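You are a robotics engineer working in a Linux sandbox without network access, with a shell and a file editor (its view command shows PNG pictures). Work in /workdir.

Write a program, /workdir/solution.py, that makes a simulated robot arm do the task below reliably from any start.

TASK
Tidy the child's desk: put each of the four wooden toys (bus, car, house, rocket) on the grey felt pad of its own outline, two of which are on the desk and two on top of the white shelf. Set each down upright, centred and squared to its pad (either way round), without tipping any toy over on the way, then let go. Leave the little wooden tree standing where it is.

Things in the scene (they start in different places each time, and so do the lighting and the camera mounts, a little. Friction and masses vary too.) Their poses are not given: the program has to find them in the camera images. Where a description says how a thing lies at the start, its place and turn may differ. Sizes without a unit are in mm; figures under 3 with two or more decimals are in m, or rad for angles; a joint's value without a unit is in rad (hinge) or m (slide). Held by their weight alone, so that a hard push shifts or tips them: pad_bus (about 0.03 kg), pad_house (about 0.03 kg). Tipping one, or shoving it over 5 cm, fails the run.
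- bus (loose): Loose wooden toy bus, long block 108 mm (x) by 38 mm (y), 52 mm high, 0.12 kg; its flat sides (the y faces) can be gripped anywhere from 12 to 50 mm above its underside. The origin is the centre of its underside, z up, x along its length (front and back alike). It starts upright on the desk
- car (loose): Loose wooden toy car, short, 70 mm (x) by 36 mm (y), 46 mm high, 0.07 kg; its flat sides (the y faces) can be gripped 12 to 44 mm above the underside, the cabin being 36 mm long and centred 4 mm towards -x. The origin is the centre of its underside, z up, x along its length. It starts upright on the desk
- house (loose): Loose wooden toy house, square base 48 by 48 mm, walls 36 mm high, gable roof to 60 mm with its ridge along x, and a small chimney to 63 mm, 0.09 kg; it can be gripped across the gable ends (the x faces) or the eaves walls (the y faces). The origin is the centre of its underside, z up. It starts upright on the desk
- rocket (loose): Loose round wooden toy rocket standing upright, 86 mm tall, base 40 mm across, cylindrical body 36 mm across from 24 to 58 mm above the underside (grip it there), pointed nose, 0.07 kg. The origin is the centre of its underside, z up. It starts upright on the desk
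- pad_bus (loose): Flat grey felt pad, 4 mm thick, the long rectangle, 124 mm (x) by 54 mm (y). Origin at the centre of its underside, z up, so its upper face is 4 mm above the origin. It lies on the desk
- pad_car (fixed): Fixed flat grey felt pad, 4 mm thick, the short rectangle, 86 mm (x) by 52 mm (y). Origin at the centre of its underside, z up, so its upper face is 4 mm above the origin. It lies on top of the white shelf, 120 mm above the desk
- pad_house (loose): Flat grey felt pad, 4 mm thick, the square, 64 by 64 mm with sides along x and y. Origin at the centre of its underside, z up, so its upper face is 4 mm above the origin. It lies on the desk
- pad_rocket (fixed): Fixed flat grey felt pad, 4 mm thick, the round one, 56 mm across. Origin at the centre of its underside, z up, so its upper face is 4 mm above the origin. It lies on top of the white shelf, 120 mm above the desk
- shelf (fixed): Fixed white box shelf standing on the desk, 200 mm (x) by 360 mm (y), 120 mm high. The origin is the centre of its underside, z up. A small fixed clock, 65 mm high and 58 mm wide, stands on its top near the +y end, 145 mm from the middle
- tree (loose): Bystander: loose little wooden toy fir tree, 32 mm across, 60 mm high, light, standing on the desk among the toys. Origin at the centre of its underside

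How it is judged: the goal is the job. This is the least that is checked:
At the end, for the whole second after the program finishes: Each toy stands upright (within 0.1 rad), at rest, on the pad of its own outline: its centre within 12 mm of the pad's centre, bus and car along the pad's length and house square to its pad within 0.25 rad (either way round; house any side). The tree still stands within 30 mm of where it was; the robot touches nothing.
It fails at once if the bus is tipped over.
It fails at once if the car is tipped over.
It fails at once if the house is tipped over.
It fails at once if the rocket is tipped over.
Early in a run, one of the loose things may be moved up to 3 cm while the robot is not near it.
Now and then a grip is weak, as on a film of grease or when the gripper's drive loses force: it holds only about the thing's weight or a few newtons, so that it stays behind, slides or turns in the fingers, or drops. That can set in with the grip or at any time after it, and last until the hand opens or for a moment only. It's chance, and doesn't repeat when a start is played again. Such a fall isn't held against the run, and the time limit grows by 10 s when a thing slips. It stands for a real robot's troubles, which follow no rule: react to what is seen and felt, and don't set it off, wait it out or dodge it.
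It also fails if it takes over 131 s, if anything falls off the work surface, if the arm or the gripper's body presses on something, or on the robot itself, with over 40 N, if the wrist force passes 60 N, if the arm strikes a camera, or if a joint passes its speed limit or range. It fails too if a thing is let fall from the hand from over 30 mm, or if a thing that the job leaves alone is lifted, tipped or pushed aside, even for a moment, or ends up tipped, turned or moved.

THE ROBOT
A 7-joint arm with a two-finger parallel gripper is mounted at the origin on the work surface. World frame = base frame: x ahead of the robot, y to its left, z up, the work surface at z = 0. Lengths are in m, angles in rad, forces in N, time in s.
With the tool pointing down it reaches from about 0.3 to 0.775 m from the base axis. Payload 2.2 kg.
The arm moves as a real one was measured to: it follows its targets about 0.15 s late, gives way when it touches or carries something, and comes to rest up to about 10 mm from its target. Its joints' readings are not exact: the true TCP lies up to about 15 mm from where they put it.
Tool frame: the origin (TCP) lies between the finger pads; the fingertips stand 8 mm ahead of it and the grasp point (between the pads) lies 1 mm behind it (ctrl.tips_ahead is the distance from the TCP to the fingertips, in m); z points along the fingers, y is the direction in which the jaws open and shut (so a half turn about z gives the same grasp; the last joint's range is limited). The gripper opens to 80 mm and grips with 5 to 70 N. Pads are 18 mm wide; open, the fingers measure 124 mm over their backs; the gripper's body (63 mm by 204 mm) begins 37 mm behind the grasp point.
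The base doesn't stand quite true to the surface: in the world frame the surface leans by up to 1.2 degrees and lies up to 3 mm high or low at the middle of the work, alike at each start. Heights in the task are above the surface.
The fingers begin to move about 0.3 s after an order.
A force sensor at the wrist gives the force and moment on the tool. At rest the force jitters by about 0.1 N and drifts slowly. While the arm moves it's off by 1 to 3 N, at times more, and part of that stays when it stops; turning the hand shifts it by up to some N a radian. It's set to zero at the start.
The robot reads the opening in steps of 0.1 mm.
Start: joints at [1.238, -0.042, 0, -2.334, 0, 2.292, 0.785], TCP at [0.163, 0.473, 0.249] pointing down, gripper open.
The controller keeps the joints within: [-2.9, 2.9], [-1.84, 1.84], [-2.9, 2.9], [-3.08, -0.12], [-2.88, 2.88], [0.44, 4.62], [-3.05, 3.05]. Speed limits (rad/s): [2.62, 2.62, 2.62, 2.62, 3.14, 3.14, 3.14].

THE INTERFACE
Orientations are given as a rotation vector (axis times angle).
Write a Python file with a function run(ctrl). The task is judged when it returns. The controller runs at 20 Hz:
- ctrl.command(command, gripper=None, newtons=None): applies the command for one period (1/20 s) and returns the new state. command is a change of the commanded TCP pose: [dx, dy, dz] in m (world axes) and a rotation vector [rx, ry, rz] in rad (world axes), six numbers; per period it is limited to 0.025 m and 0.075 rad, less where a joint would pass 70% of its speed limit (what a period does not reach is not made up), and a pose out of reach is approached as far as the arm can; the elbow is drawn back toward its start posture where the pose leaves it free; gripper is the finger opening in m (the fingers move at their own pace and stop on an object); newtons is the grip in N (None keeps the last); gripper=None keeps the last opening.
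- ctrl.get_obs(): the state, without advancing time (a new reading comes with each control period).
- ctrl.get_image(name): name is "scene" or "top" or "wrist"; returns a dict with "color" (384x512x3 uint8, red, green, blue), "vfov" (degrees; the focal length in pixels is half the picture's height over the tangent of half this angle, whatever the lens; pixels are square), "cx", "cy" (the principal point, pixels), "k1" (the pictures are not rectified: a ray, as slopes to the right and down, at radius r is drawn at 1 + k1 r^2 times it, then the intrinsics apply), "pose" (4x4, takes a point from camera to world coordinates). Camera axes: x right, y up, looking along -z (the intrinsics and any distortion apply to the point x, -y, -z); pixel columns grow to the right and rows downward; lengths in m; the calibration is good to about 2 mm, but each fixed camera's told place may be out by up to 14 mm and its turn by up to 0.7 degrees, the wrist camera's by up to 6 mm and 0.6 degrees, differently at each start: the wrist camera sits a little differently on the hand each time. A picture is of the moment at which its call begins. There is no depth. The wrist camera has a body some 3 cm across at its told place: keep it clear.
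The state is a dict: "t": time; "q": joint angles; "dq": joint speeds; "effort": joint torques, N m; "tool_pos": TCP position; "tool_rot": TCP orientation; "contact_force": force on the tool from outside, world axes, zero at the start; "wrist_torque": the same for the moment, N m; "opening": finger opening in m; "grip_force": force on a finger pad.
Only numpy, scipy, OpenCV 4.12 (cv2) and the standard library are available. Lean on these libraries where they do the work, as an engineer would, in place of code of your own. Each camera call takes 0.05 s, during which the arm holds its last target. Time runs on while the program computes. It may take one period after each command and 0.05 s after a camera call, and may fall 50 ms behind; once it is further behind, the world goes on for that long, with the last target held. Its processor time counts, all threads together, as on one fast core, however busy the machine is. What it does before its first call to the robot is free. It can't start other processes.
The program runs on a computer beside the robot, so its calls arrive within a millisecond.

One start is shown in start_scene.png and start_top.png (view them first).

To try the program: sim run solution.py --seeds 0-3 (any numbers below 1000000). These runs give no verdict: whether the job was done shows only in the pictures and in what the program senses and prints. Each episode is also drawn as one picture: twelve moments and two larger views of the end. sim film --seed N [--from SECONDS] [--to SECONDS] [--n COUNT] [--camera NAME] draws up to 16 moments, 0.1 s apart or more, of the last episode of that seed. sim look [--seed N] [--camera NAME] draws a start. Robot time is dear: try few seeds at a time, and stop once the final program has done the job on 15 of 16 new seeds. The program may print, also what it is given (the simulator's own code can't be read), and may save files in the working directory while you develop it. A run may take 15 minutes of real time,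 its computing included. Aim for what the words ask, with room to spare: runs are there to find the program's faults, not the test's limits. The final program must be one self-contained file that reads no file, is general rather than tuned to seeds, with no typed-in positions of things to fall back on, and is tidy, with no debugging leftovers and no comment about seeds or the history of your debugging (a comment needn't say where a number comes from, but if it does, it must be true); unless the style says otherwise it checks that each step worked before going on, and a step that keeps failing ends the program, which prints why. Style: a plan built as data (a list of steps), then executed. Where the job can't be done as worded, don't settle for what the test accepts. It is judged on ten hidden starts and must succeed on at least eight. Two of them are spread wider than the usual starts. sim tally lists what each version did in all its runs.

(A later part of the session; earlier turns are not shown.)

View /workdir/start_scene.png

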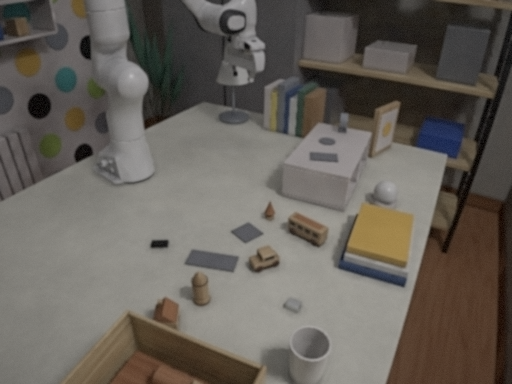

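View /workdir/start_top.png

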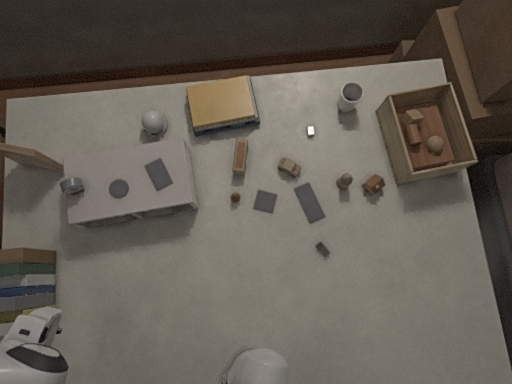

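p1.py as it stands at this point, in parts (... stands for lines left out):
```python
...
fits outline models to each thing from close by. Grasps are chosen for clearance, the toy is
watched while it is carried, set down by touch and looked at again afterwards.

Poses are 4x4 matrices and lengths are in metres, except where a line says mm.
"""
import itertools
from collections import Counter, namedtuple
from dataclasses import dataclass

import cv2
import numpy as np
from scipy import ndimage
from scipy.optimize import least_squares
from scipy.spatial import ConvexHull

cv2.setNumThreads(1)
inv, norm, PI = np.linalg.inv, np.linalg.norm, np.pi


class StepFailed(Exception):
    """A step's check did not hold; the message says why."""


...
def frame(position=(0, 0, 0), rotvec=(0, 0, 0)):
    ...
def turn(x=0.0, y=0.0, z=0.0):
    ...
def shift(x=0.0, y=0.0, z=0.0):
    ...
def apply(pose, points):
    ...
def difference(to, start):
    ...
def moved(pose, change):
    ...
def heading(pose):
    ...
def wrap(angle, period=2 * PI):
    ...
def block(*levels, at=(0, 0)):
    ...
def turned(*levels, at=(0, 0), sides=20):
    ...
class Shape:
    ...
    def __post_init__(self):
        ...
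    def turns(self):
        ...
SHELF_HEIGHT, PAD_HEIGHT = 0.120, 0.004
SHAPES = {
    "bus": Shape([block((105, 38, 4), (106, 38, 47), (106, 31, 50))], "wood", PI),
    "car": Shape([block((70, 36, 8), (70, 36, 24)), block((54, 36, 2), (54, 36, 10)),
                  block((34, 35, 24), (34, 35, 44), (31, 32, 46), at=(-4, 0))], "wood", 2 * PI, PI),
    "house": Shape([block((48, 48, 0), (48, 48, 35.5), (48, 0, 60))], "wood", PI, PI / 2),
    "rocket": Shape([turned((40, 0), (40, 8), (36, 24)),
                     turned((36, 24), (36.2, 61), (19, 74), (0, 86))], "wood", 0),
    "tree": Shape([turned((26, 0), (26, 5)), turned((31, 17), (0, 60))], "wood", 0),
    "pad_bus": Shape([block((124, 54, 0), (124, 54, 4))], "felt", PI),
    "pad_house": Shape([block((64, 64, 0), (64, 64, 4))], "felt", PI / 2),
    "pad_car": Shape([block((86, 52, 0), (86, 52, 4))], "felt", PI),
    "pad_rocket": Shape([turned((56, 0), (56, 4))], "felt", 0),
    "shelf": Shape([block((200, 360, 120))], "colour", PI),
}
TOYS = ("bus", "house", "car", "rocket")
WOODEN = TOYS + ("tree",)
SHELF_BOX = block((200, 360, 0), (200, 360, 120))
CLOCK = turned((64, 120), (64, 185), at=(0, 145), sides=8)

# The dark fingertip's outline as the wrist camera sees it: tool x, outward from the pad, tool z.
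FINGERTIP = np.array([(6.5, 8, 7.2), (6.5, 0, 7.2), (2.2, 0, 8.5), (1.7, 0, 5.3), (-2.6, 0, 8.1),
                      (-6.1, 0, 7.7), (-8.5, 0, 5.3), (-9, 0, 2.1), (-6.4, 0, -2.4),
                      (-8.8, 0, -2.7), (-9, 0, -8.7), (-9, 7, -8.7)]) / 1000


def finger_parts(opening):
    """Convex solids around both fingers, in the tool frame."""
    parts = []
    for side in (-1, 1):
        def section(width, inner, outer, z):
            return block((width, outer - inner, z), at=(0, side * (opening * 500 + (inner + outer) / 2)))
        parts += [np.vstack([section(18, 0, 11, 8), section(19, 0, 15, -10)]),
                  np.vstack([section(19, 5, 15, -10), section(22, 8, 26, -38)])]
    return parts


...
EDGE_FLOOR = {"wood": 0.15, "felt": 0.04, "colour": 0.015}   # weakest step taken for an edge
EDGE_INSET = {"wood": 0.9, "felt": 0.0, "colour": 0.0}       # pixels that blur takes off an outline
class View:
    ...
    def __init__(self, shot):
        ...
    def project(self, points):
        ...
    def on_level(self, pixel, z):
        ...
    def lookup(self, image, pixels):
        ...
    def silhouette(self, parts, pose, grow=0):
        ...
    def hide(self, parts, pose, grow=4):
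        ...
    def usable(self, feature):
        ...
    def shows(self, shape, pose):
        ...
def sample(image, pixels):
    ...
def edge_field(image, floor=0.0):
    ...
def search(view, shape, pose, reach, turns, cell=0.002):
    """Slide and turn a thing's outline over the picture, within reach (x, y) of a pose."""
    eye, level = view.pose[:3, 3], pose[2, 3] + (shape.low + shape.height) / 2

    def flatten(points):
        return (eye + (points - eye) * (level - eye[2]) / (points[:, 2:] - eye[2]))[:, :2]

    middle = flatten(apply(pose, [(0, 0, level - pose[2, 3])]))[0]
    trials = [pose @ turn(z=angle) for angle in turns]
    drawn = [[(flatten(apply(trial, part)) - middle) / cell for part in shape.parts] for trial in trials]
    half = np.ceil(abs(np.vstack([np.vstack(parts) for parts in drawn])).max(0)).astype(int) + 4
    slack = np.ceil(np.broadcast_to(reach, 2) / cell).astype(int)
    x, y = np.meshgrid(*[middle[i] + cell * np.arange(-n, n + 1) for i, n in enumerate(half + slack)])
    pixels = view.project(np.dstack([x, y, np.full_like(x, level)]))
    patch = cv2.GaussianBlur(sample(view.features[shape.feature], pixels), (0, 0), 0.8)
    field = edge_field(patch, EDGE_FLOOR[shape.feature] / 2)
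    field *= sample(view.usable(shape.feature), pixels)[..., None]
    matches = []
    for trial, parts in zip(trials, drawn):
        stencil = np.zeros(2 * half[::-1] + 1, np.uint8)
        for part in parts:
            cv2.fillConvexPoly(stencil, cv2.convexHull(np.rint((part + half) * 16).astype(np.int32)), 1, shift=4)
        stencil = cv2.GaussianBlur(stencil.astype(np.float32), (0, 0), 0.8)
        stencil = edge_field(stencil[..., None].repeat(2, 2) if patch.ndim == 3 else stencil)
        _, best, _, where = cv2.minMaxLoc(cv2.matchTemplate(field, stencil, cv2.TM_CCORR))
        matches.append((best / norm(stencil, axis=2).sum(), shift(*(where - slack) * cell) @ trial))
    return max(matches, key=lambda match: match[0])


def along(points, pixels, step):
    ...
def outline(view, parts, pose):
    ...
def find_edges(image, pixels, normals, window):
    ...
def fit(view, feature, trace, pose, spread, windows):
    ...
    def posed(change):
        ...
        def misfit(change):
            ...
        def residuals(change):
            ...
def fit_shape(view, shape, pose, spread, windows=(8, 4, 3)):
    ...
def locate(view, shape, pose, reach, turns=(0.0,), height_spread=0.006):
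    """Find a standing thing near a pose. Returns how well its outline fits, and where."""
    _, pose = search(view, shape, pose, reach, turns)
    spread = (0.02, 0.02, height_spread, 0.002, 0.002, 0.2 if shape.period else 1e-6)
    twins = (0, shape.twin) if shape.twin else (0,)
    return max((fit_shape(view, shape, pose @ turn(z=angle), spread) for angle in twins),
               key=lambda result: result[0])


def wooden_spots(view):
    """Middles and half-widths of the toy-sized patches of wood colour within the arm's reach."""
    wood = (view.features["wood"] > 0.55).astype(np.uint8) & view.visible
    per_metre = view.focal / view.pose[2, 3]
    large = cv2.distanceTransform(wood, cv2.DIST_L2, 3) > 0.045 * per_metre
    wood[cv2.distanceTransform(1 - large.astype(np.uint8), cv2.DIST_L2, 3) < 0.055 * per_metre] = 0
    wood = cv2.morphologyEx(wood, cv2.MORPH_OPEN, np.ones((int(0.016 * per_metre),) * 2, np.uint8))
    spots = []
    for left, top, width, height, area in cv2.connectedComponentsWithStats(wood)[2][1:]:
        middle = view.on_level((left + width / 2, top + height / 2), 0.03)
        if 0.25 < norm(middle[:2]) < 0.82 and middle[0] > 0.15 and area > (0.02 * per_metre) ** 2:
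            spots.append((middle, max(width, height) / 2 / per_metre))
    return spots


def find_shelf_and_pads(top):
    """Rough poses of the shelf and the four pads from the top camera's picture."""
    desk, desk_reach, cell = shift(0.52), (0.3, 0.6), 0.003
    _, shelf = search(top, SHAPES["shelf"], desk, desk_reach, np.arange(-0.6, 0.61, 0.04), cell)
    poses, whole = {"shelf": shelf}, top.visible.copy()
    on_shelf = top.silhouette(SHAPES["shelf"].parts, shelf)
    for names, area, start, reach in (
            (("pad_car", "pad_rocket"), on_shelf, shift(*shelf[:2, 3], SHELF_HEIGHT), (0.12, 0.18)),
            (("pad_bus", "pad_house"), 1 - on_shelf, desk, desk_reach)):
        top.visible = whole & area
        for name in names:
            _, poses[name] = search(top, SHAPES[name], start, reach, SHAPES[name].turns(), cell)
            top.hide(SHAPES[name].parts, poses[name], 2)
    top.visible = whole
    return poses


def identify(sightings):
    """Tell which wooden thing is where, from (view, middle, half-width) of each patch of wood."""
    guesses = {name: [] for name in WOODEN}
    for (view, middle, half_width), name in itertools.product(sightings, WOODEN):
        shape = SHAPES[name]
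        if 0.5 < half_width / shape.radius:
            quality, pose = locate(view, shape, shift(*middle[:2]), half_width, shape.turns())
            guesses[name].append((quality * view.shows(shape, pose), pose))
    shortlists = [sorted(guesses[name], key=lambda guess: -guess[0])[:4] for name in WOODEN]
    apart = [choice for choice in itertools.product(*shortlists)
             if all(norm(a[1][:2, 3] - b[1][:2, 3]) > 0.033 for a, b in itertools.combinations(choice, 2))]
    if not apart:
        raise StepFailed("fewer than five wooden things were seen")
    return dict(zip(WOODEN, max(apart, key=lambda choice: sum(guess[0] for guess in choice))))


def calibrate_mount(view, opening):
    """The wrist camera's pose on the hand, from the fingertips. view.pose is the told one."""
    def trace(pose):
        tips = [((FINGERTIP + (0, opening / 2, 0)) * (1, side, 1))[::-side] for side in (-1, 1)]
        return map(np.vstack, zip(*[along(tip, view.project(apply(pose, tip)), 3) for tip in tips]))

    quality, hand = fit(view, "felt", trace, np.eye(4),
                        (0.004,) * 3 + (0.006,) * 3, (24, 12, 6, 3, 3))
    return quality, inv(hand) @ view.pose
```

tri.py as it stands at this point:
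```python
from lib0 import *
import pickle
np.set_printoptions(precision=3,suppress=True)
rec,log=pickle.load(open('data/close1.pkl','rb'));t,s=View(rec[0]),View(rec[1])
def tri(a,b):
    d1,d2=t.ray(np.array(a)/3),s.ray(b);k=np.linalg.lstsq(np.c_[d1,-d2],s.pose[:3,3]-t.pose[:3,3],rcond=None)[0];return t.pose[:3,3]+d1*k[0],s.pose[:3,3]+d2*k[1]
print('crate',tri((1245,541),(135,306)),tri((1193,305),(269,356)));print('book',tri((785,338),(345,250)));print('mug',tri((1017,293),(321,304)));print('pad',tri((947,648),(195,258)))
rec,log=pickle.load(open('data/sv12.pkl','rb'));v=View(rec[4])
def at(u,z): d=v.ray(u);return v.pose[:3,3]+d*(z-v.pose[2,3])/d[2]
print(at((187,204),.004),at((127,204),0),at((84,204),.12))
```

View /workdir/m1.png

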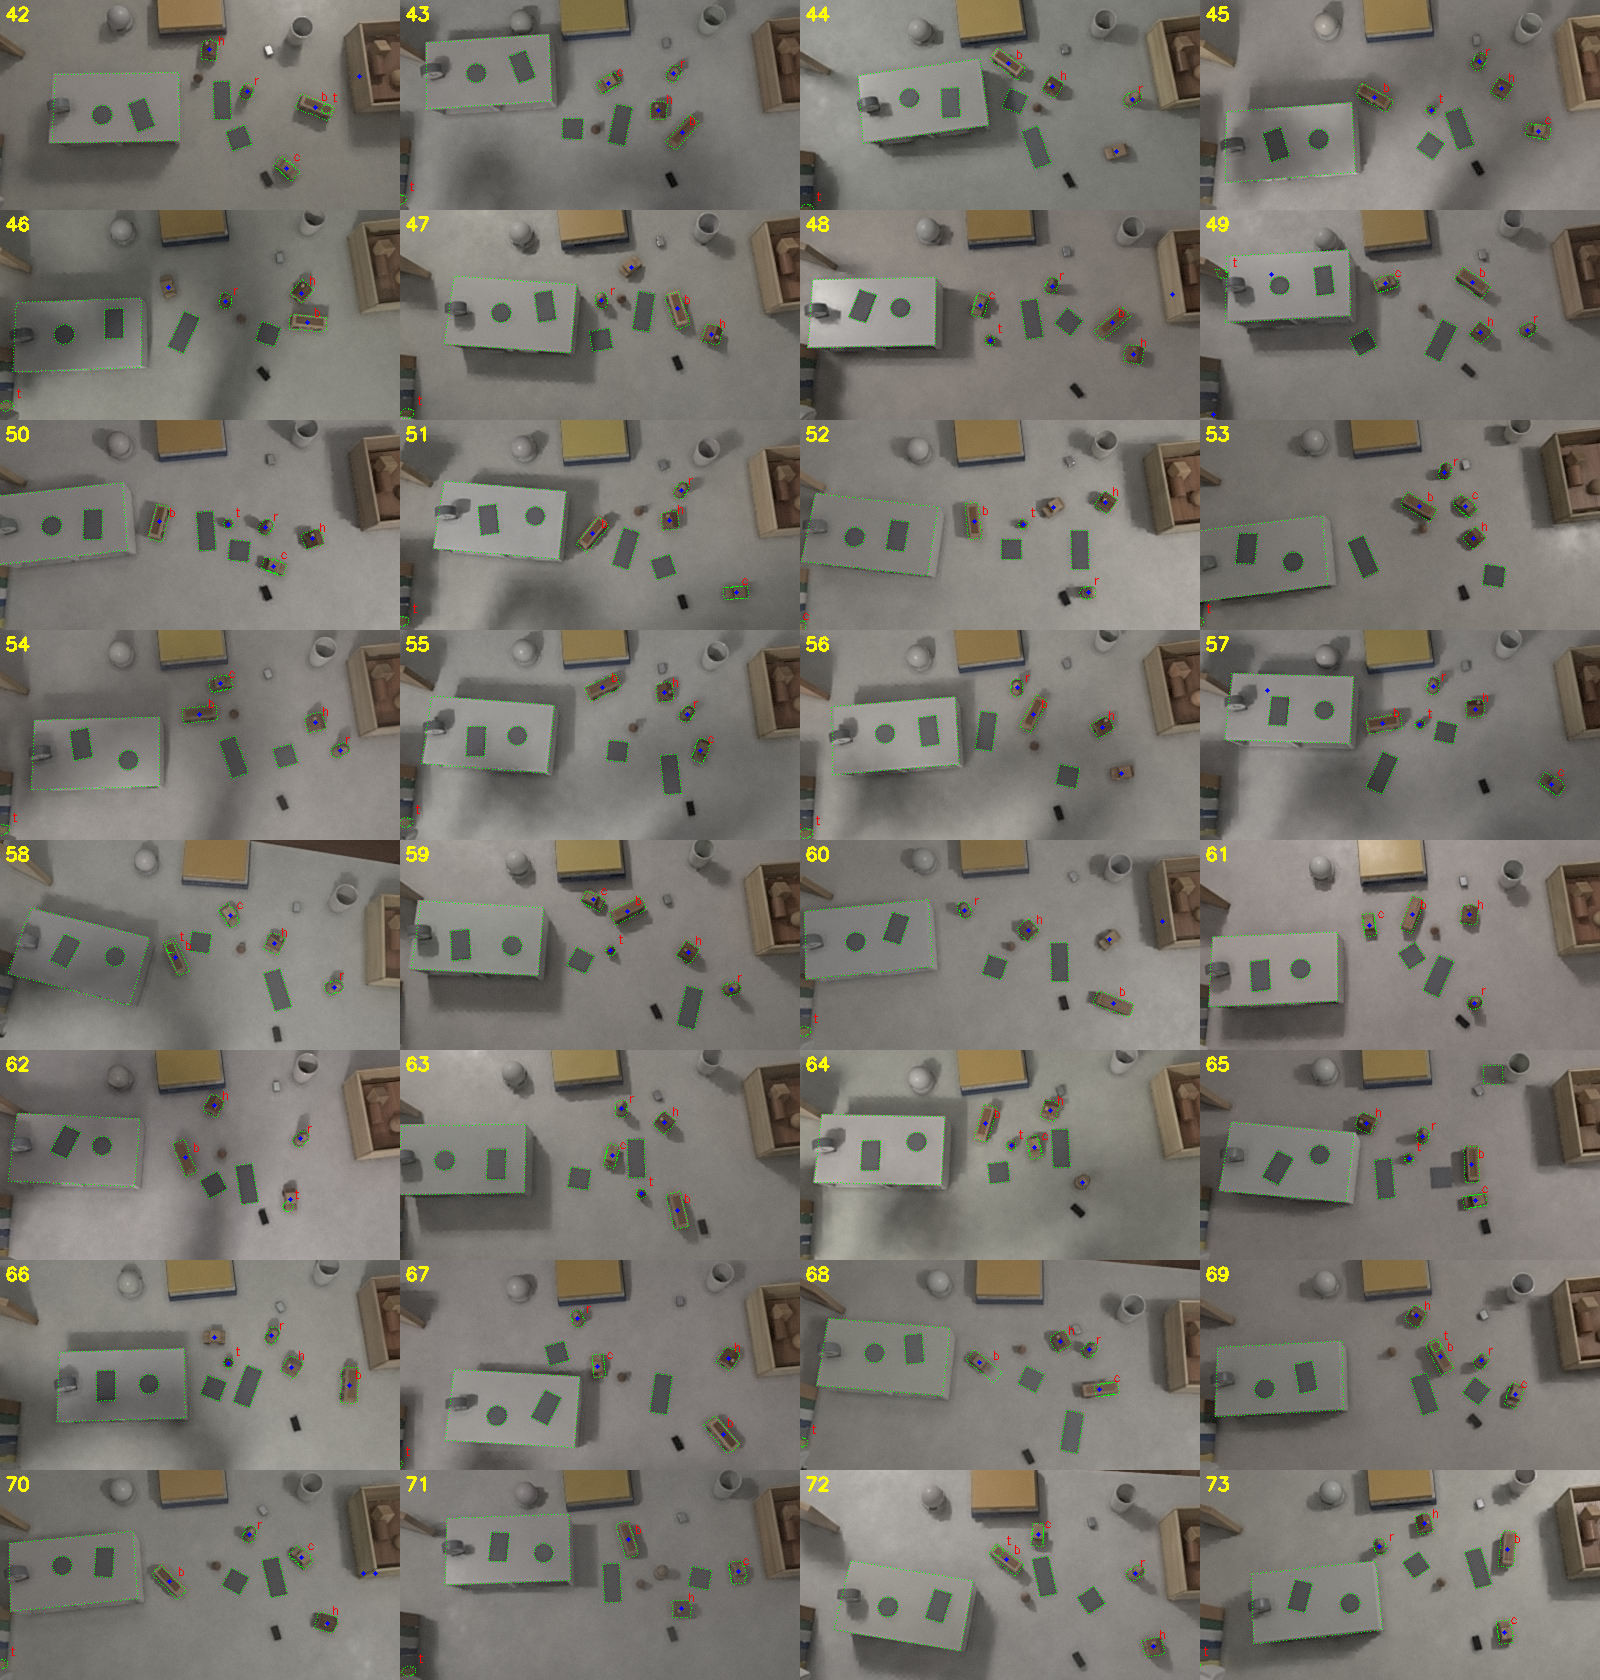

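```bash
cd /workdir; python3 - <<'E'
s=open('p1.py').read()
a=s.index("def wooden_spots");
s=s[:a]+'''def wooden_spots(view):
    """Middles and half-widths of the toy-sized patches of wood colour within the arm's reach."""
    wood = (view.features["wood"] > 0.5).astype(np.uint8) & view.visible
    per_metre = view.focal / view.pose[2, 3]
    large = cv2.distanceTransform(wood, cv2.DIST_L2, 3) > 0.048 * per_metre
    wood[cv2.distanceTransform(1 - large.astype(np.uint8), cv2.DIST_L2, 3) < 0.052 * per_metre] = 0
    wood = cv2.morphologyEx(wood, cv2.MORPH_OPEN, np.ones((int(0.012 * per_metre),) * 2, np.uint8))
    spots = []
    for left, top, width, height, area in cv2.connectedComponentsWithStats(wood)[2][1:]:
        middle = view.on_level((left + width / 2, top + height / 2), 0.03)
        if 0.25 < norm(middle[:2]) < 0.82 and area > (0.02 * per_metre) ** 2:
            spots.append((middle, max(width, height) / 2 / per_metre))
    return spots


def slant(view, point):
    """The tangent of the angle from straight down under which a point is seen."""
    sight = point - view.pose[:3, 3]
    return norm(sight[:2]) / -sight[2]


def rated(view, shape, quality, pose):
    """A sighting's merit, its pose: a whole, well-fitting outline seen from above is best."""
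    return quality * view.shows(shape, pose) - 0.25 * slant(view, pose[:3, 3]), pose


def identify_wooden(views):
    """Tell which wooden thing stands where. Returns name: (merit, pose)."""
    spots = [(view, *spot) for view in views for spot in wooden_spots(view)]
    guesses, tried = {name: [] for name in WOODEN}, []
    for view, middle, half_width in sorted(spots, key=lambda spot: slant(*spot[:2])):
        if any(norm(middle - done) < 0.022 and half_width < 1.3 * size for done, size in tried):
            continue
        for name in WOODEN:
            shape = SHAPES[name]
            if half_width > 0.6 * shape.radius:
                reach = max(half_width - 0.01, 0.01)
                quality, pose = locate(view, shape, shift(*middle[:2]), reach, shape.turns())
                guesses[name].append(rated(view, shape, quality, pose))
                if quality * view.shows(shape, pose) > 0.8:
                    tried.append((middle, half_width))
    shortlists = [sorted(guesses[name], key=first, reverse=True)[:4] for name in WOODEN]
    apart = [choice for choice in itertools.product(*shortlists)
             if all(norm(a[1][:2, 3] - b[1][:2, 3]) > 0.033 for a, b in itertools.combinations(choice, 2))]
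    if not apart:
        raise StepFailed("fewer than five wooden things were seen")
    return dict(zip(WOODEN, max(apart, key=lambda choice: sum(map(first, choice)))))


def find_pad(views, name, middle, reach):
    """The best (merit, pose) for a pad near middle(view), which is then hidden in the views."""
    shape, sightings = SHAPES[name], []
    for view in views:
        _, pose = search(view, shape, shift(*middle(view)), reach, shape.turns(), 0.003)
        sightings.append(rated(view, shape, *locate(view, shape, pose, 0.006)))
    best = max(sightings, key=first)
    for view in views:
        view.hide(shape.parts, best[1])
    return best


def register(view, poses):
    """Move a fixed camera so that it sees the things where the wrist camera found them."""
    offsets = [search(view, SHAPES[name], poses[name], 0.04, (0.0,), 0.003)[1][:2, 3] - poses[name][:2, 3]
               for name in TOYS + ("pad_bus",)]
    view.pose[:2, 3] -= np.median(offsets, axis=0)


def bare_desk(view):
    """Pixels in wide stretches that are smooth and colourless."""
    colour = cv2.GaussianBlur(view.features["colour"], (0, 0), 1)
    light = colour[..., 0]
    slope = np.hypot(cv2.Sobel(light, -1, 1, 0), cv2.Sobel(light, -1, 0, 1)) / 8
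    tint = colour[..., 1:] - np.median(colour[120:280:4, 150:360:4, 1:], axis=(0, 1))
    plain = ((slope < 0.014) & (norm(tint, axis=2) < 0.3)).astype(np.uint8)
    plain = cv2.erode(plain, np.ones((3, 3), np.uint8))
    _, labels, stats, _ = cv2.connectedComponentsWithStats(plain, connectivity=4)
    wide = stats[:, cv2.CC_STAT_AREA] > (0.11 * view.focal / view.pose[2, 3]) ** 2
    return cv2.dilate(plain & wide[labels], np.ones((3, 3), np.uint8))


class Clutter:
    """Whatever else stands on the desk: the space through which no camera sees bare desk."""
    ORIGIN, CELL, CELLS = np.array([0.2, -0.7, 0.0]), 0.007, (100, 190, 36)

    def __init__(self, from_above, from_aside, poses):
        empty = [(from_aside, bare_desk(from_aside))]
        for view in from_above:
            known = [view.silhouette([solid], pose, int(0.008 * view.focal / view.pose[2, 3]))
                     for _, solid, pose in solids(poses, SHAPES)]
            empty.append((view, np.max([bare_desk(view)] + known, axis=0)))
        filled = np.zeros(self.CELLS, bool)
        columns = np.argwhere(~filled[..., 0])
        for level in range(self.CELLS[2] - 6):
            for view, mask in empty:
                points = self.ORIGIN + self.CELL * np.c_[columns, np.full(len(columns), level)]
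                columns = columns[view.lookup(mask, view.project(points)) == 0]
            filled[columns[:, 0], columns[:, 1], level] = True
        self.filled = ndimage.binary_opening(filled, np.ones((4, 4, 1)))
        self.gaps = (ndimage.distance_transform_edt(~self.filled) - 0.5) * self.CELL
        self.gaps -= ndimage.distance_transform_edt(self.filled) * self.CELL

    def clearance(self, points):
        return ndimage.map_coordinates(self.gaps, ((points - self.ORIGIN) / self.CELL).T, order=1, cval=1).min()


def calibrate_mount(view, opening):
    """The wrist camera's pose on the hand, from the fingertips. view.pose is the told one."""
    def trace(pose):
        tips = [((FINGERTIP + (0, opening / 2, 0)) * (1, side, 1))[::-side] for side in (-1, 1)]
        return map(np.vstack, zip(*[along(tip, view.project(apply(pose, tip)), 3) for tip in tips]))

    quality, hand = fit(view, "felt", trace, np.eye(4), (0.004,) * 3 + (0.006,) * 3, (24, 12, 6, 3, 3))
    return quality, inv(hand) @ view.pose
'''
s=s.replace("from dataclasses import dataclass\n","from dataclasses import dataclass\nfrom functools import lru_cache\nfrom operator import itemgetter\n")
s=s.replace("inv, norm, PI = np.linalg.inv, np.linalg.norm, np.pi","inv, norm, first, PI = np.linalg.inv, np.linalg.norm, itemgetter(0), np.pi")
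s=s.replace("from scipy.spatial import ConvexHull","from scipy.spatial import ConvexHull\nfrom scipy.spatial.transform import Rotation")
s=s.replace("key=lambda match: match[0]","key=first").replace(",\n               key=lambda result: result[0])",", key=first)")
s=s.replace('''def finger_parts''','''def solids(poses, names):
    """(name, corners, pose) of convex solids around the named things, and the clock with the shelf."""
    for name in names:
        if name == "shelf":
            yield "shelf", SHELF_BOX, poses[name]
            yield "clock", CLOCK, poses[name]
        else:
            yield name, SHAPES[name].corners, poses[name]


def finger_parts''')
open('p1.py','w').write(s)
E
cat > t2.py <<'E'
from p1 import *
import pickle,glob,time
np.set_printoptions(precision=1,suppress=True,linewidth=150)
def draw(im,v,shape,pose,col=(0,255,0)):
    P,N=outline(v,shape.parts,pose)
    for u in v.project(apply(pose,P)): cv2.circle(im,tuple(np.rint(u).astype(int).tolist()),1,col,-1)
rows=[];rows2=[]
for s in ('close1',12,19,21,22,25,30):
    rec,_=pickle.load(open(f'data/sv{s}.pkl' if s!='close1' else 'data/close1.pkl','rb'));t=time.process_time()
    hand=lambda r:frame(r['obs']['tool_pos'],r['obs']['tool_rot'])
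    v=View(rec[2]);v.pose=inv(hand(rec[2]))@v.pose;q,M=calibrate_mount(v,rec[2]['obs']['opening']);print(s,q,difference(M,v.pose)*1000)
    if s=='close1':continue
    top,scene=View(rec[0]),View(rec[1]);V=[]
    for r in rec[3:6]:
        v=View(r);v.pose=hand(r)@M;v.hide(finger_parts(.0805),hand(r));V.append(v)
    _,sh=search(top,SHAPES['shelf'],shift(.52),(.3,.6),np.arange(-.6,.61,.04),.003)
    G={'shelf':locate(V[0],SHAPES['shelf'],sh,.035,(-.03,0,.03))}
    G.update(identify_wooden(V));print(time.process_time()-t)
    vis=[v.visible.copy() for v in V];sh=G['shelf'][1]
    for n in('pad_car','pad_rocket'):G[n]=find_pad(V[:1],n,lambda v:apply(sh,(0,0,.12)),(.09,.15))
    for v in V:v.hide([SHELF_BOX],sh)
    for n in('pad_bus','pad_house'):G[n]=find_pad(V,n,lambda v:(*v.pose[:2,3],0),(.24,.28))
    print(time.process_time()-t,{n:(round(float(g[0]),2),round(float(g[1][2,3]*1000))) for n,g in G.items()})
    P={n:g[1] for n,g in G.items()}
    a=top.pose.copy(),scene.pose.copy();register(top,P);register(scene,P);print((top.pose-a[0])[:2,3]*1000,(scene.pose-a[1])[:2,3]*1000)
    C=Clutter(V+[top],scene,P);print(time.process_time()-t)
    row=[]
    for v,r,m in zip(V,rec[3:6],vis):
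        im=r['color'][:,:,::-1].copy();im[m==0,0]=160
        for n,p in P.items():
            draw(im,v,SHAPES[n],p);cv2.putText(im,n,tuple((v.project(p[:3,3])+(8,-8)).astype(int).tolist()),0,.4,(0,0,255))
        row.append(im)
    H=cv2.applyColorMap((C.filled.sum(2)*7).astype(np.uint8)[::-1,::-1],cv2.COLORMAP_JET);H=cv2.resize(H,(512,270),interpolation=0);H=np.vstack([H,np.zeros((114,512,3),np.uint8)])
    rows.append(np.hstack(row+[H]))
    def ov(v,r): im=r['color'][:,:,::-1].copy();im[bare_desk(v)==0,2]=200;return im
    rows2.append(np.hstack([ov(top,rec[0]),ov(scene,rec[1]),ov(V[2],rec[5]),H]))
    print('crate',C.filled.sum(2)[55:70,22:30].max()*7,'books',C.filled.sum(2)[86:90,100:110].max()*7)
cv2.imwrite('v.png',np.vstack(rows[1:5]));cv2.imwrite('t.png',np.vstack(rows2[:2]+rows2[4:]))
E
export OPENBLAS_NUM_THREADS=1; python3 t2.py
```

View /workdir/v.png

View /workdir/t.png

```text
close1 1.0 [ 1.3  3.4  1.8 -1.3  1.2  3.8]
12 1.0 [-3.  -0.7  4.4 -1.4  0.5 -0.9]
1.09166132
1.50267803 {'shelf': (0.97, 11), 'bus': (0.9, 9), 'house': (0.88, 9), 'car': (0.87, 8), 'rocket': (0.91, 15), 'tree': (0.85, 6), 'pad_car': (0.74, 133), 'pad_rocket': (0.91, 133), 'pad_bus': (0.93, 10), 'pad_house': (0.98, 11)}
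[  6. -15.] [-12.  18.]
1.6781471099999998
crate 210 books 210
19 1.0 [ 1.1  1.9  1.   2.6 -1.1 -5.3]
0.9898645790000002
1.399980599 {'shelf': (0.83, 10), 'bus': (0.79, 11), 'house': (0.91, 10), 'car': (0.76, 13), 'rocket': (0.96, 19), 'tree': (0.98, 6), 'pad_car': (0.91, 136), 'pad_rocket': (0.93, 138), 'pad_bus': (0.93, 6), 'pad_house': (0.96, 11)}
[ -6. -27.] [ 9. -6.]
1.5534572290000002
crate 210 books 210
21 1.0 [-2.6 -0.5  2.1  2.5  0.3 -0.3]
1.16177594
1.5891050499999997 {'shelf': (0.77, 1), 'bus': (0.4, 7), 'house': (0.92, 7), 'car': (0.81, 17), 'rocket': (0.49, 4), 'tree': (0.96, 5), 'pad_car': (0.16, 135), 'pad_rocket': (0.83, 137), 'pad_bus': (0.98, 8), 'pad_house': (0.91, 8)}
[ -9. -21.] [  6. -12.]
1.7600405500000003
crate 210 books 210
22 1.0 [ 1.5 -1.5 -0.9 -2.   0.3  2.7]
1.4627977589999999
1.8718597289999996 {'shelf': (0.94, 10), 'bus': (0.86, 6), 'house': (0.96, 1), 'car': (0.37, 5), 'rocket': (0.94, 23), 'tree': (0.88, 4), 'pad_car': (0.93, 130), 'pad_rocket': (0.9, 131), 'pad_bus': (0.93, 7), 'pad_house': (0.96, 4)}
[12. -3.] [ 6. -6.]
2.0314985189999994
crate 210 books 210
25 1.0 [ 2.   2.6  1.7 -3.8 -0.7  4.3]
1.0573746400000008
1.473876070000001 {'shelf': (0.96, 12), 'bus': (0.9, 18), 'house': (0.61, -24), 'car': (0.72, 17), 'rocket': (0.94, 21), 'tree': (0.86, -6), 'pad_car': (0.94, 136), 'pad_rocket': (0.93, 139), 'pad_bus': (0.95, 15), 'pad_house': (0.88, 12)}
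[24. -3.] [-6. 21.]
1.6387327900000006
crate 210 books 210
30 1.0 [ 3.1 -1.3 -1.4 -3.5  0.2  2.2]
1.3134791289999992
1.7412946189999996 {'shelf': (0.92, 10), 'bus': (0.76, 22), 'house': (0.72, 11), 'car': (0.92, 11), 'rocket': (0.95, 16), 'tree': (0.96, 8), 'pad_car': (0.89, 133), 'pad_rocket': (0.95, 139), 'pad_bus': (0.93, 9), 'pad_house': (0.96, 9)}
[18. -9.] [-15.   3.]
1.9059425490000006
crate 210 books 210
```

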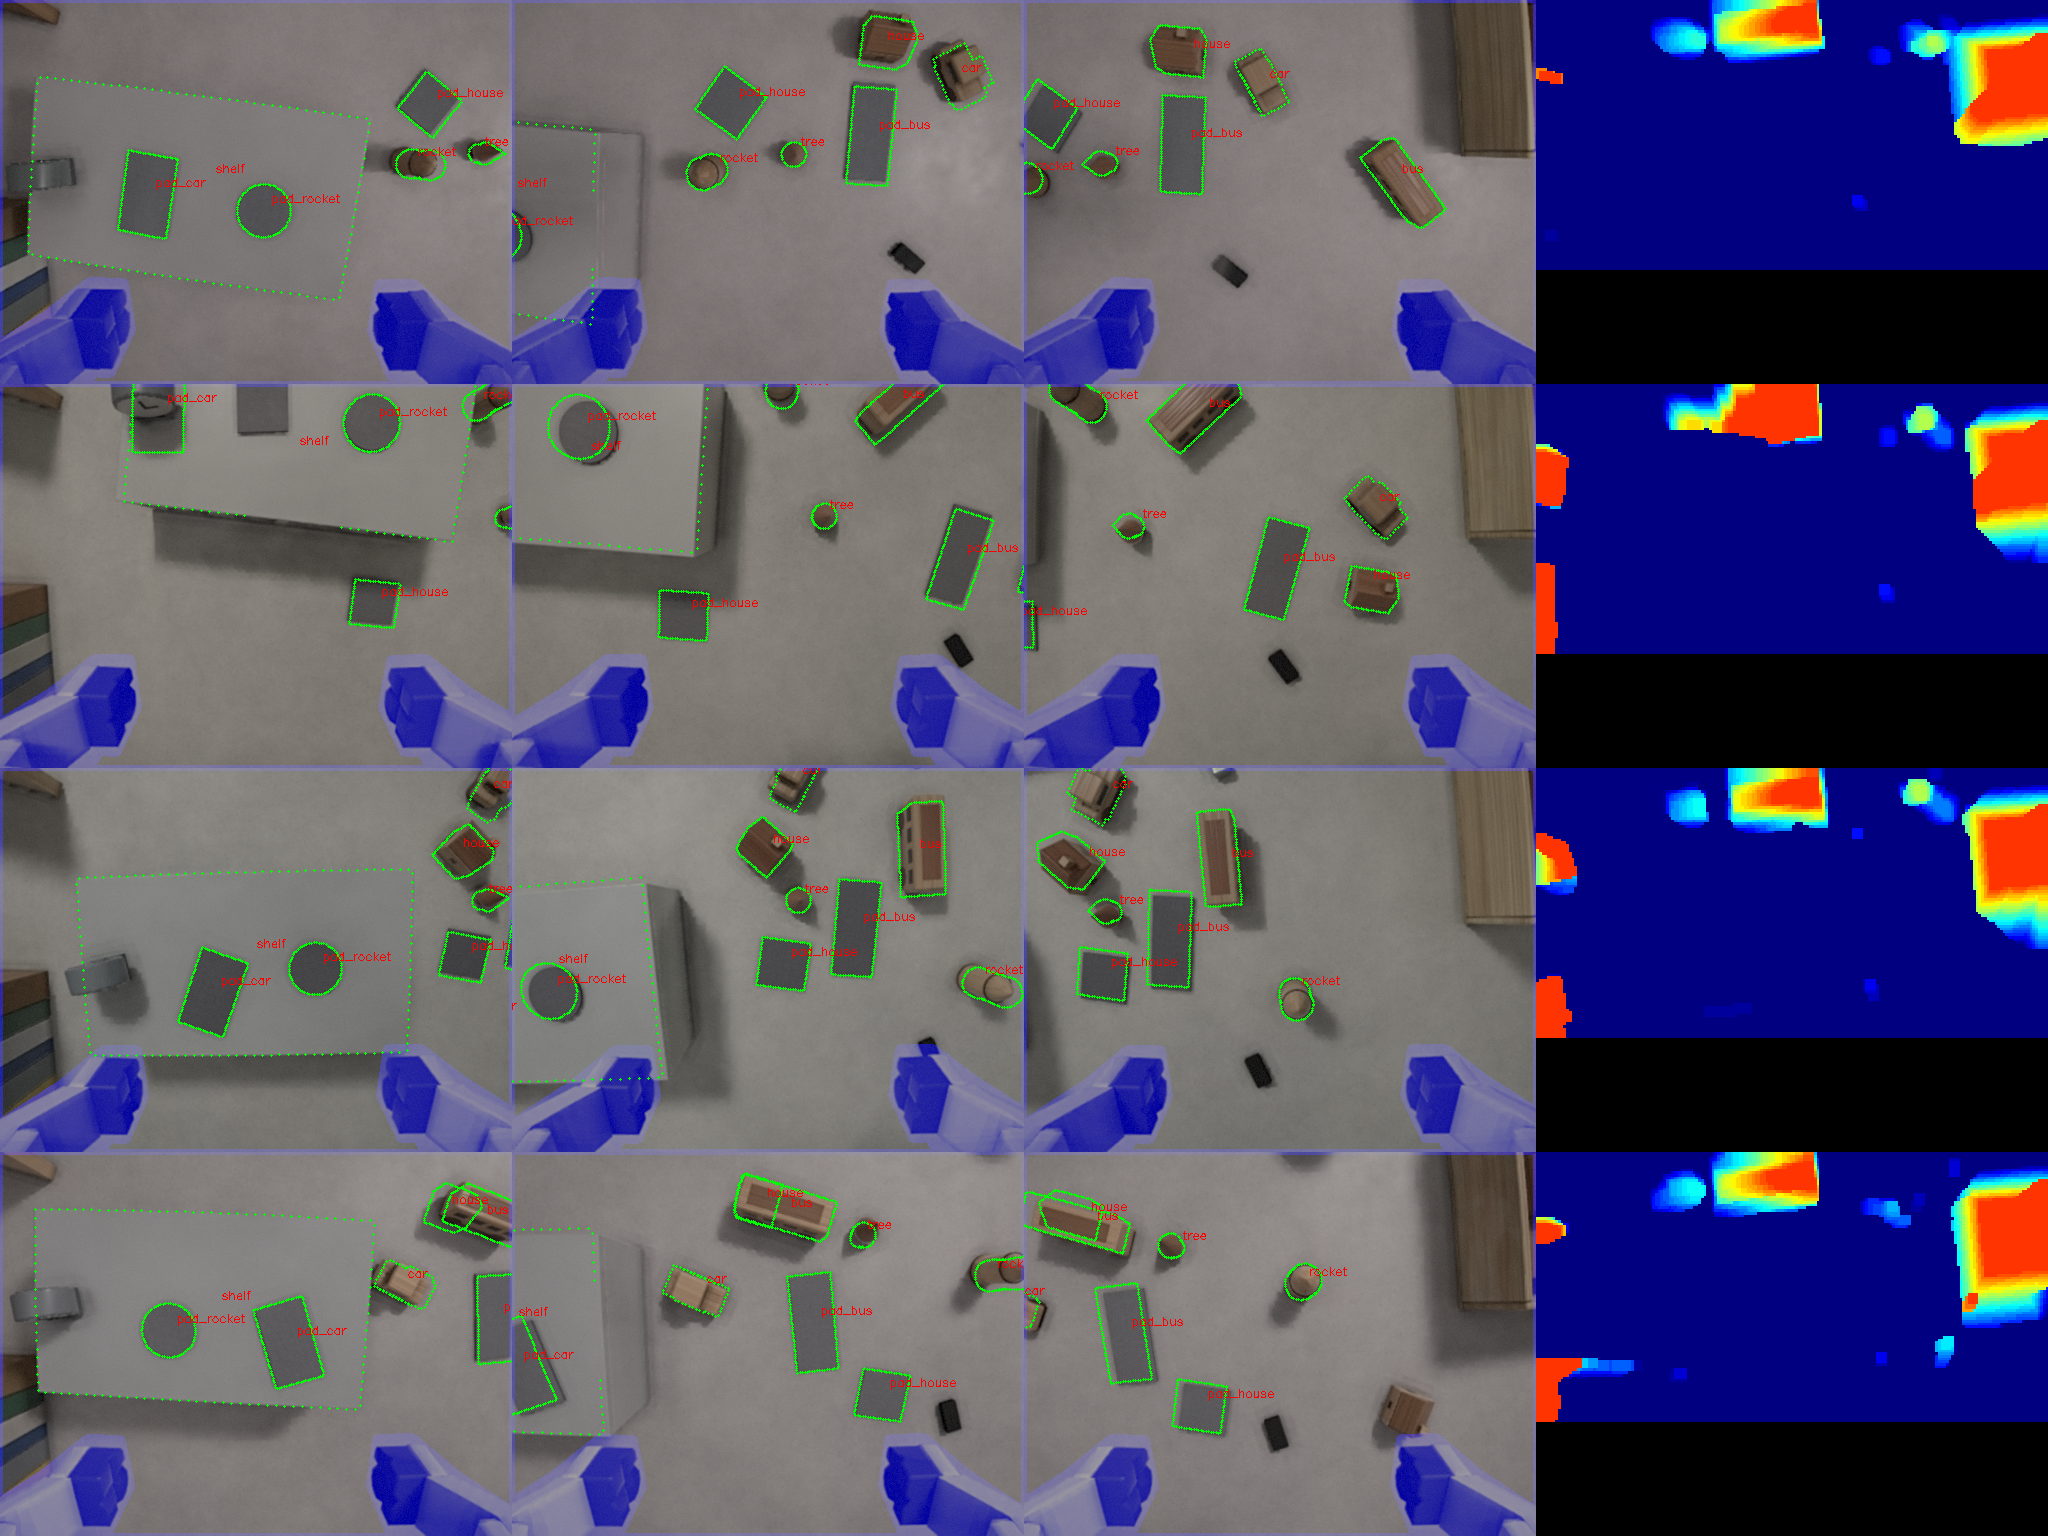

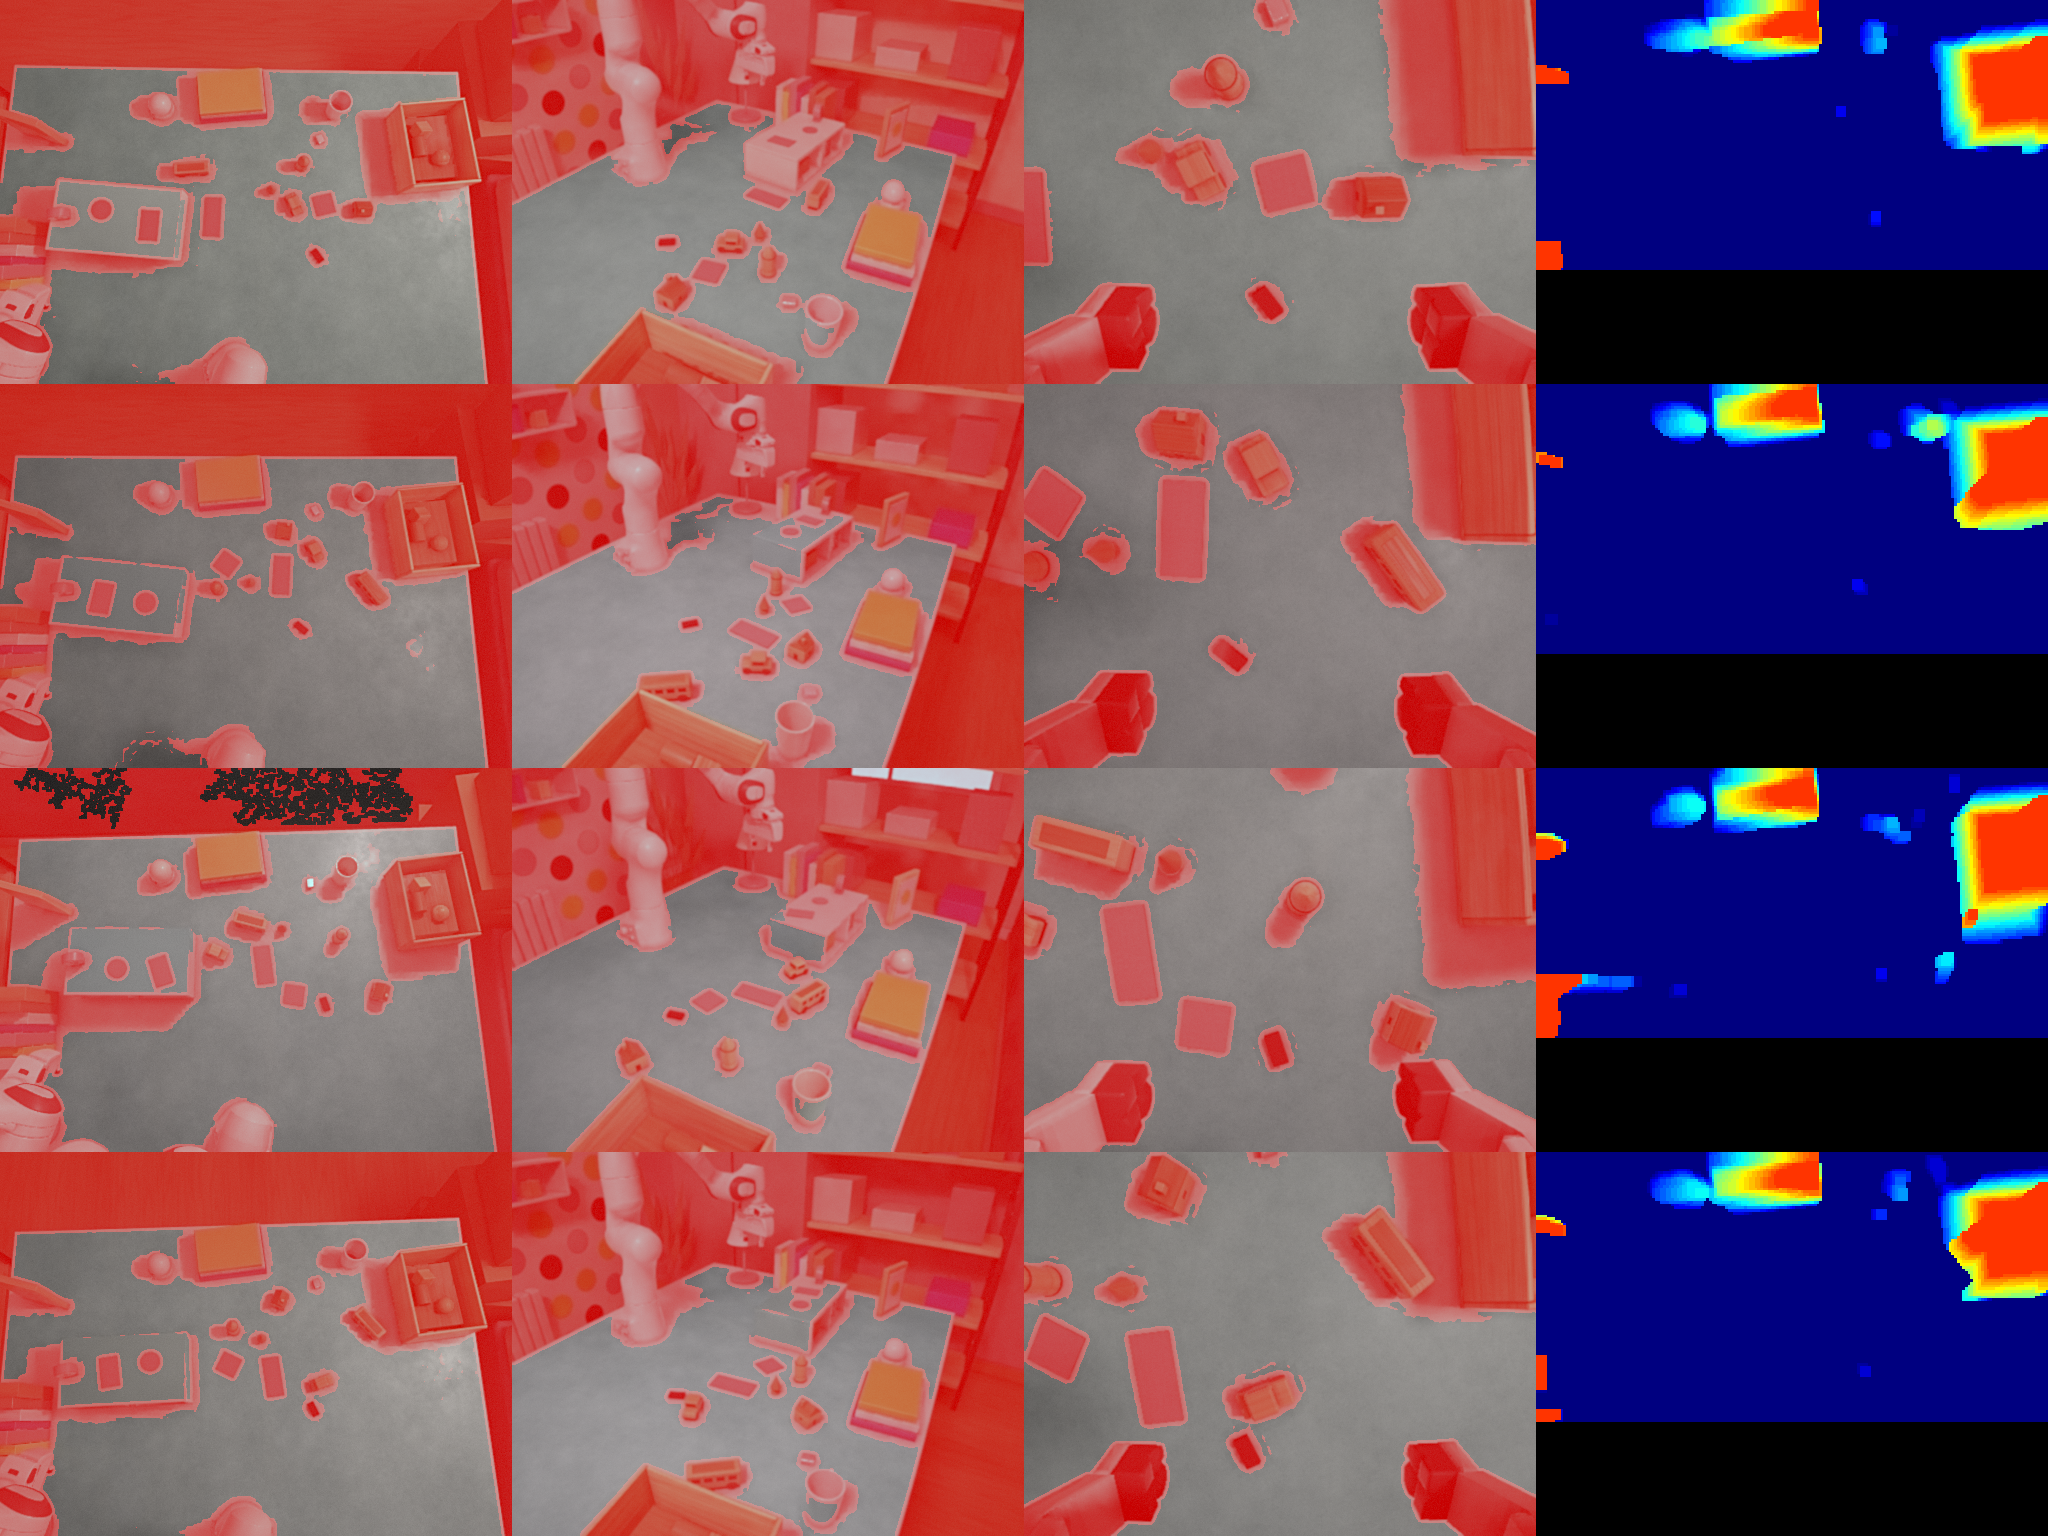

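```bash
cd /workdir; cat > t3.py <<'E'
from p1 import *
import pickle
np.set_printoptions(precision=1,suppress=True,linewidth=150)
hand=lambda r:frame(r['obs']['tool_pos'],r['obs']['tool_rot'])
for s in (12,19,22,30):
    rec,_=pickle.load(open(f'data/sv{s}.pkl','rb'))
    v=View(rec[2]);v.pose=inv(hand(rec[2]))@v.pose;q,M=calibrate_mount(v,rec[2]['obs']['opening']);V=[]
    for r in rec[3:6]:
        v=View(r);v.pose=hand(r)@M;v.hide(finger_parts(.0805),hand(r));V.append(v)
    G=identify_wooden(V);vis=[v.visible.copy() for v in V]
    for n in('pad_bus','pad_house'):G[n]=find_pad(V[1:],n,lambda v:(*v.pose[:2,3],0),(.24,.28))
    for v,m in zip(V,vis):v.visible=m
    for n,(q,p) in G.items():
        o=[(v,)+locate(v,SHAPES[n],p,.02,height_spread=.05) for v in V if v.shows(SHAPES[n],p)>.95]
        if len(o)<2:continue
        (a,_,A),(b,_,B)=o[-2:];h=SHAPES[n].height*.6;A=A[:3,3]+(0,0,h);B=B[:3,3]+(0,0,h);a=a.pose[:3,3];b=b.pose[:3,3]
        k=np.linalg.lstsq(np.c_[A-a,b-B],b-a,rcond=None)[0];X=a+k[0]*(A-a);Y=b+k[1]*(B-b)
        print(s,n,'size z',np.array([A[2]-h,B[2]-h])*1000,'parallax z %.1f'%((X[2]-h)*1000),'miss',(X-Y)*1000)
# close views
rec,_=pickle.load(open('data/close1.pkl','rb'));M,M0,x=pickle.load(open('data/ba.pkl','rb'));X=x[16:37].reshape(7,3)
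for r in rec:
    n={'padb':'pad_bus'}.get(r['tag'],r['tag'])
    if n not in SHAPES: continue
    v=View(r);v.pose=hand(r)@M;v.hide(finger_parts(.0805),hand(r));a,b,c=X[['bus','car','house','rocket','tree','pad_bus'].index(n)]
    q,p=locate(v,SHAPES[n],frame((a,b,.005),(0,0,c)),.03,height_spread=.01);print(n,round(q,2),p[:3,3]*1000,round(heading(p),3))
E
python3 t3.py
```

```text
12 bus size z [10.2 12.5] parallax z 6.4 miss [5.1 0.4 1. ]
12 car size z [10.2 21.6] parallax z 4.3 miss [ 5.7  0.1 -0.3]
12 rocket size z [10.7 18.9] parallax z 3.4 miss [6.1 0.1 1.4]
12 tree size z [19.9 10.1] parallax z 3.3 miss [5.9 0.1 0.1]
12 pad_bus size z [12.8 11.8] parallax z 2.0 miss [ 4.3  0.5 -0.7]
12 pad_house size z [10.1 12.9] parallax z 2.7 miss [ 6.   0.1 -0.5]
19 house size z [12.7 11.5] parallax z 4.2 miss [6.5 0.1 2. ]
19 car size z [15.2 21.5] parallax z 7.2 miss [6.5 0.1 1.3]
19 rocket size z [19.9 24.3] parallax z 4.1 miss [ 4.1  0.5 -0.3]
19 tree size z [9.1 9.7] parallax z 1.6 miss [ 5.3  0.1 -0.2]
19 pad_bus size z [12.2  7. ] parallax z 0.2 miss [6.1 0.1 0.2]
19 pad_house size z [16.3 12.6] parallax z 3.8 miss [4.7 0.4 0.6]
22 bus size z [17.2  6.9] parallax z 8.6 miss [6.5 0.1 1.1]
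22 house size z [1.6 3. ] parallax z -1.1 miss [8.4 0.2 1.5]
22 tree size z [ 8.8 -5.9] parallax z -0.2 miss [7.1 0.1 0.2]
22 pad_bus size z [7.6 4.3] parallax z -0.7 miss [ 6.6  0.1 -0.4]
22 pad_house size z [4.9 0.9] parallax z -3.6 miss [ 5.9  0.1 -0.9]
30 car size z [ 7.8 14.7] parallax z 2.4 miss [ 4.7  0.  -1.3]
30 rocket size z [14.2 22.4] parallax z 5.0 miss [5.  0.5 0.6]
30 tree size z [13.4 15.4] parallax z 3.1 miss [6.1 0.1 0.4]
30 pad_bus size z [11.1  5.7] parallax z -2.3 miss [ 5.2  0.  -1.1]
30 pad_house size z [13.4 11.3] parallax z 2.0 miss [ 4.2  0.5 -0.4]
pad_bus 0.98 [ 452.9 -252.3    9.7] -0.358
pad_bus 0.99 [ 452.5 -249.9    6.3] -0.354
pad_bus 1.0 [ 452.3 -251.     6.9] -0.353
pad_bus 0.97 [ 453.7 -250.6    9.2] -0.353
bus 0.98 [679.4 -79.9  10.5] 0.963
bus 0.92 [679.  -81.5   9.1] 0.96
bus 1.0 [679.7 -80.5  12.7] 0.963
rocket 0.99 [ 623.5 -213.5    9.9] -0.125
rocket 0.94 [ 622.7 -215.8    6.6] -0.125
rocket 0.89 [ 624.9 -212.8    9.1] -0.125
house 0.98 [ 602.  -404.1   -1. ] 1.313
house 0.98 [ 603.5 -404.     5.6] 1.3
house 0.85 [ 601.3 -405.5   -4.7] 1.312
car 0.98 [ 475.9 -446.7    8.6] 0.161
car 0.88 [ 473.1 -452.1    1.1] 0.158
car 0.82 [ 477.7 -446.9    5.5] 0.176
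```

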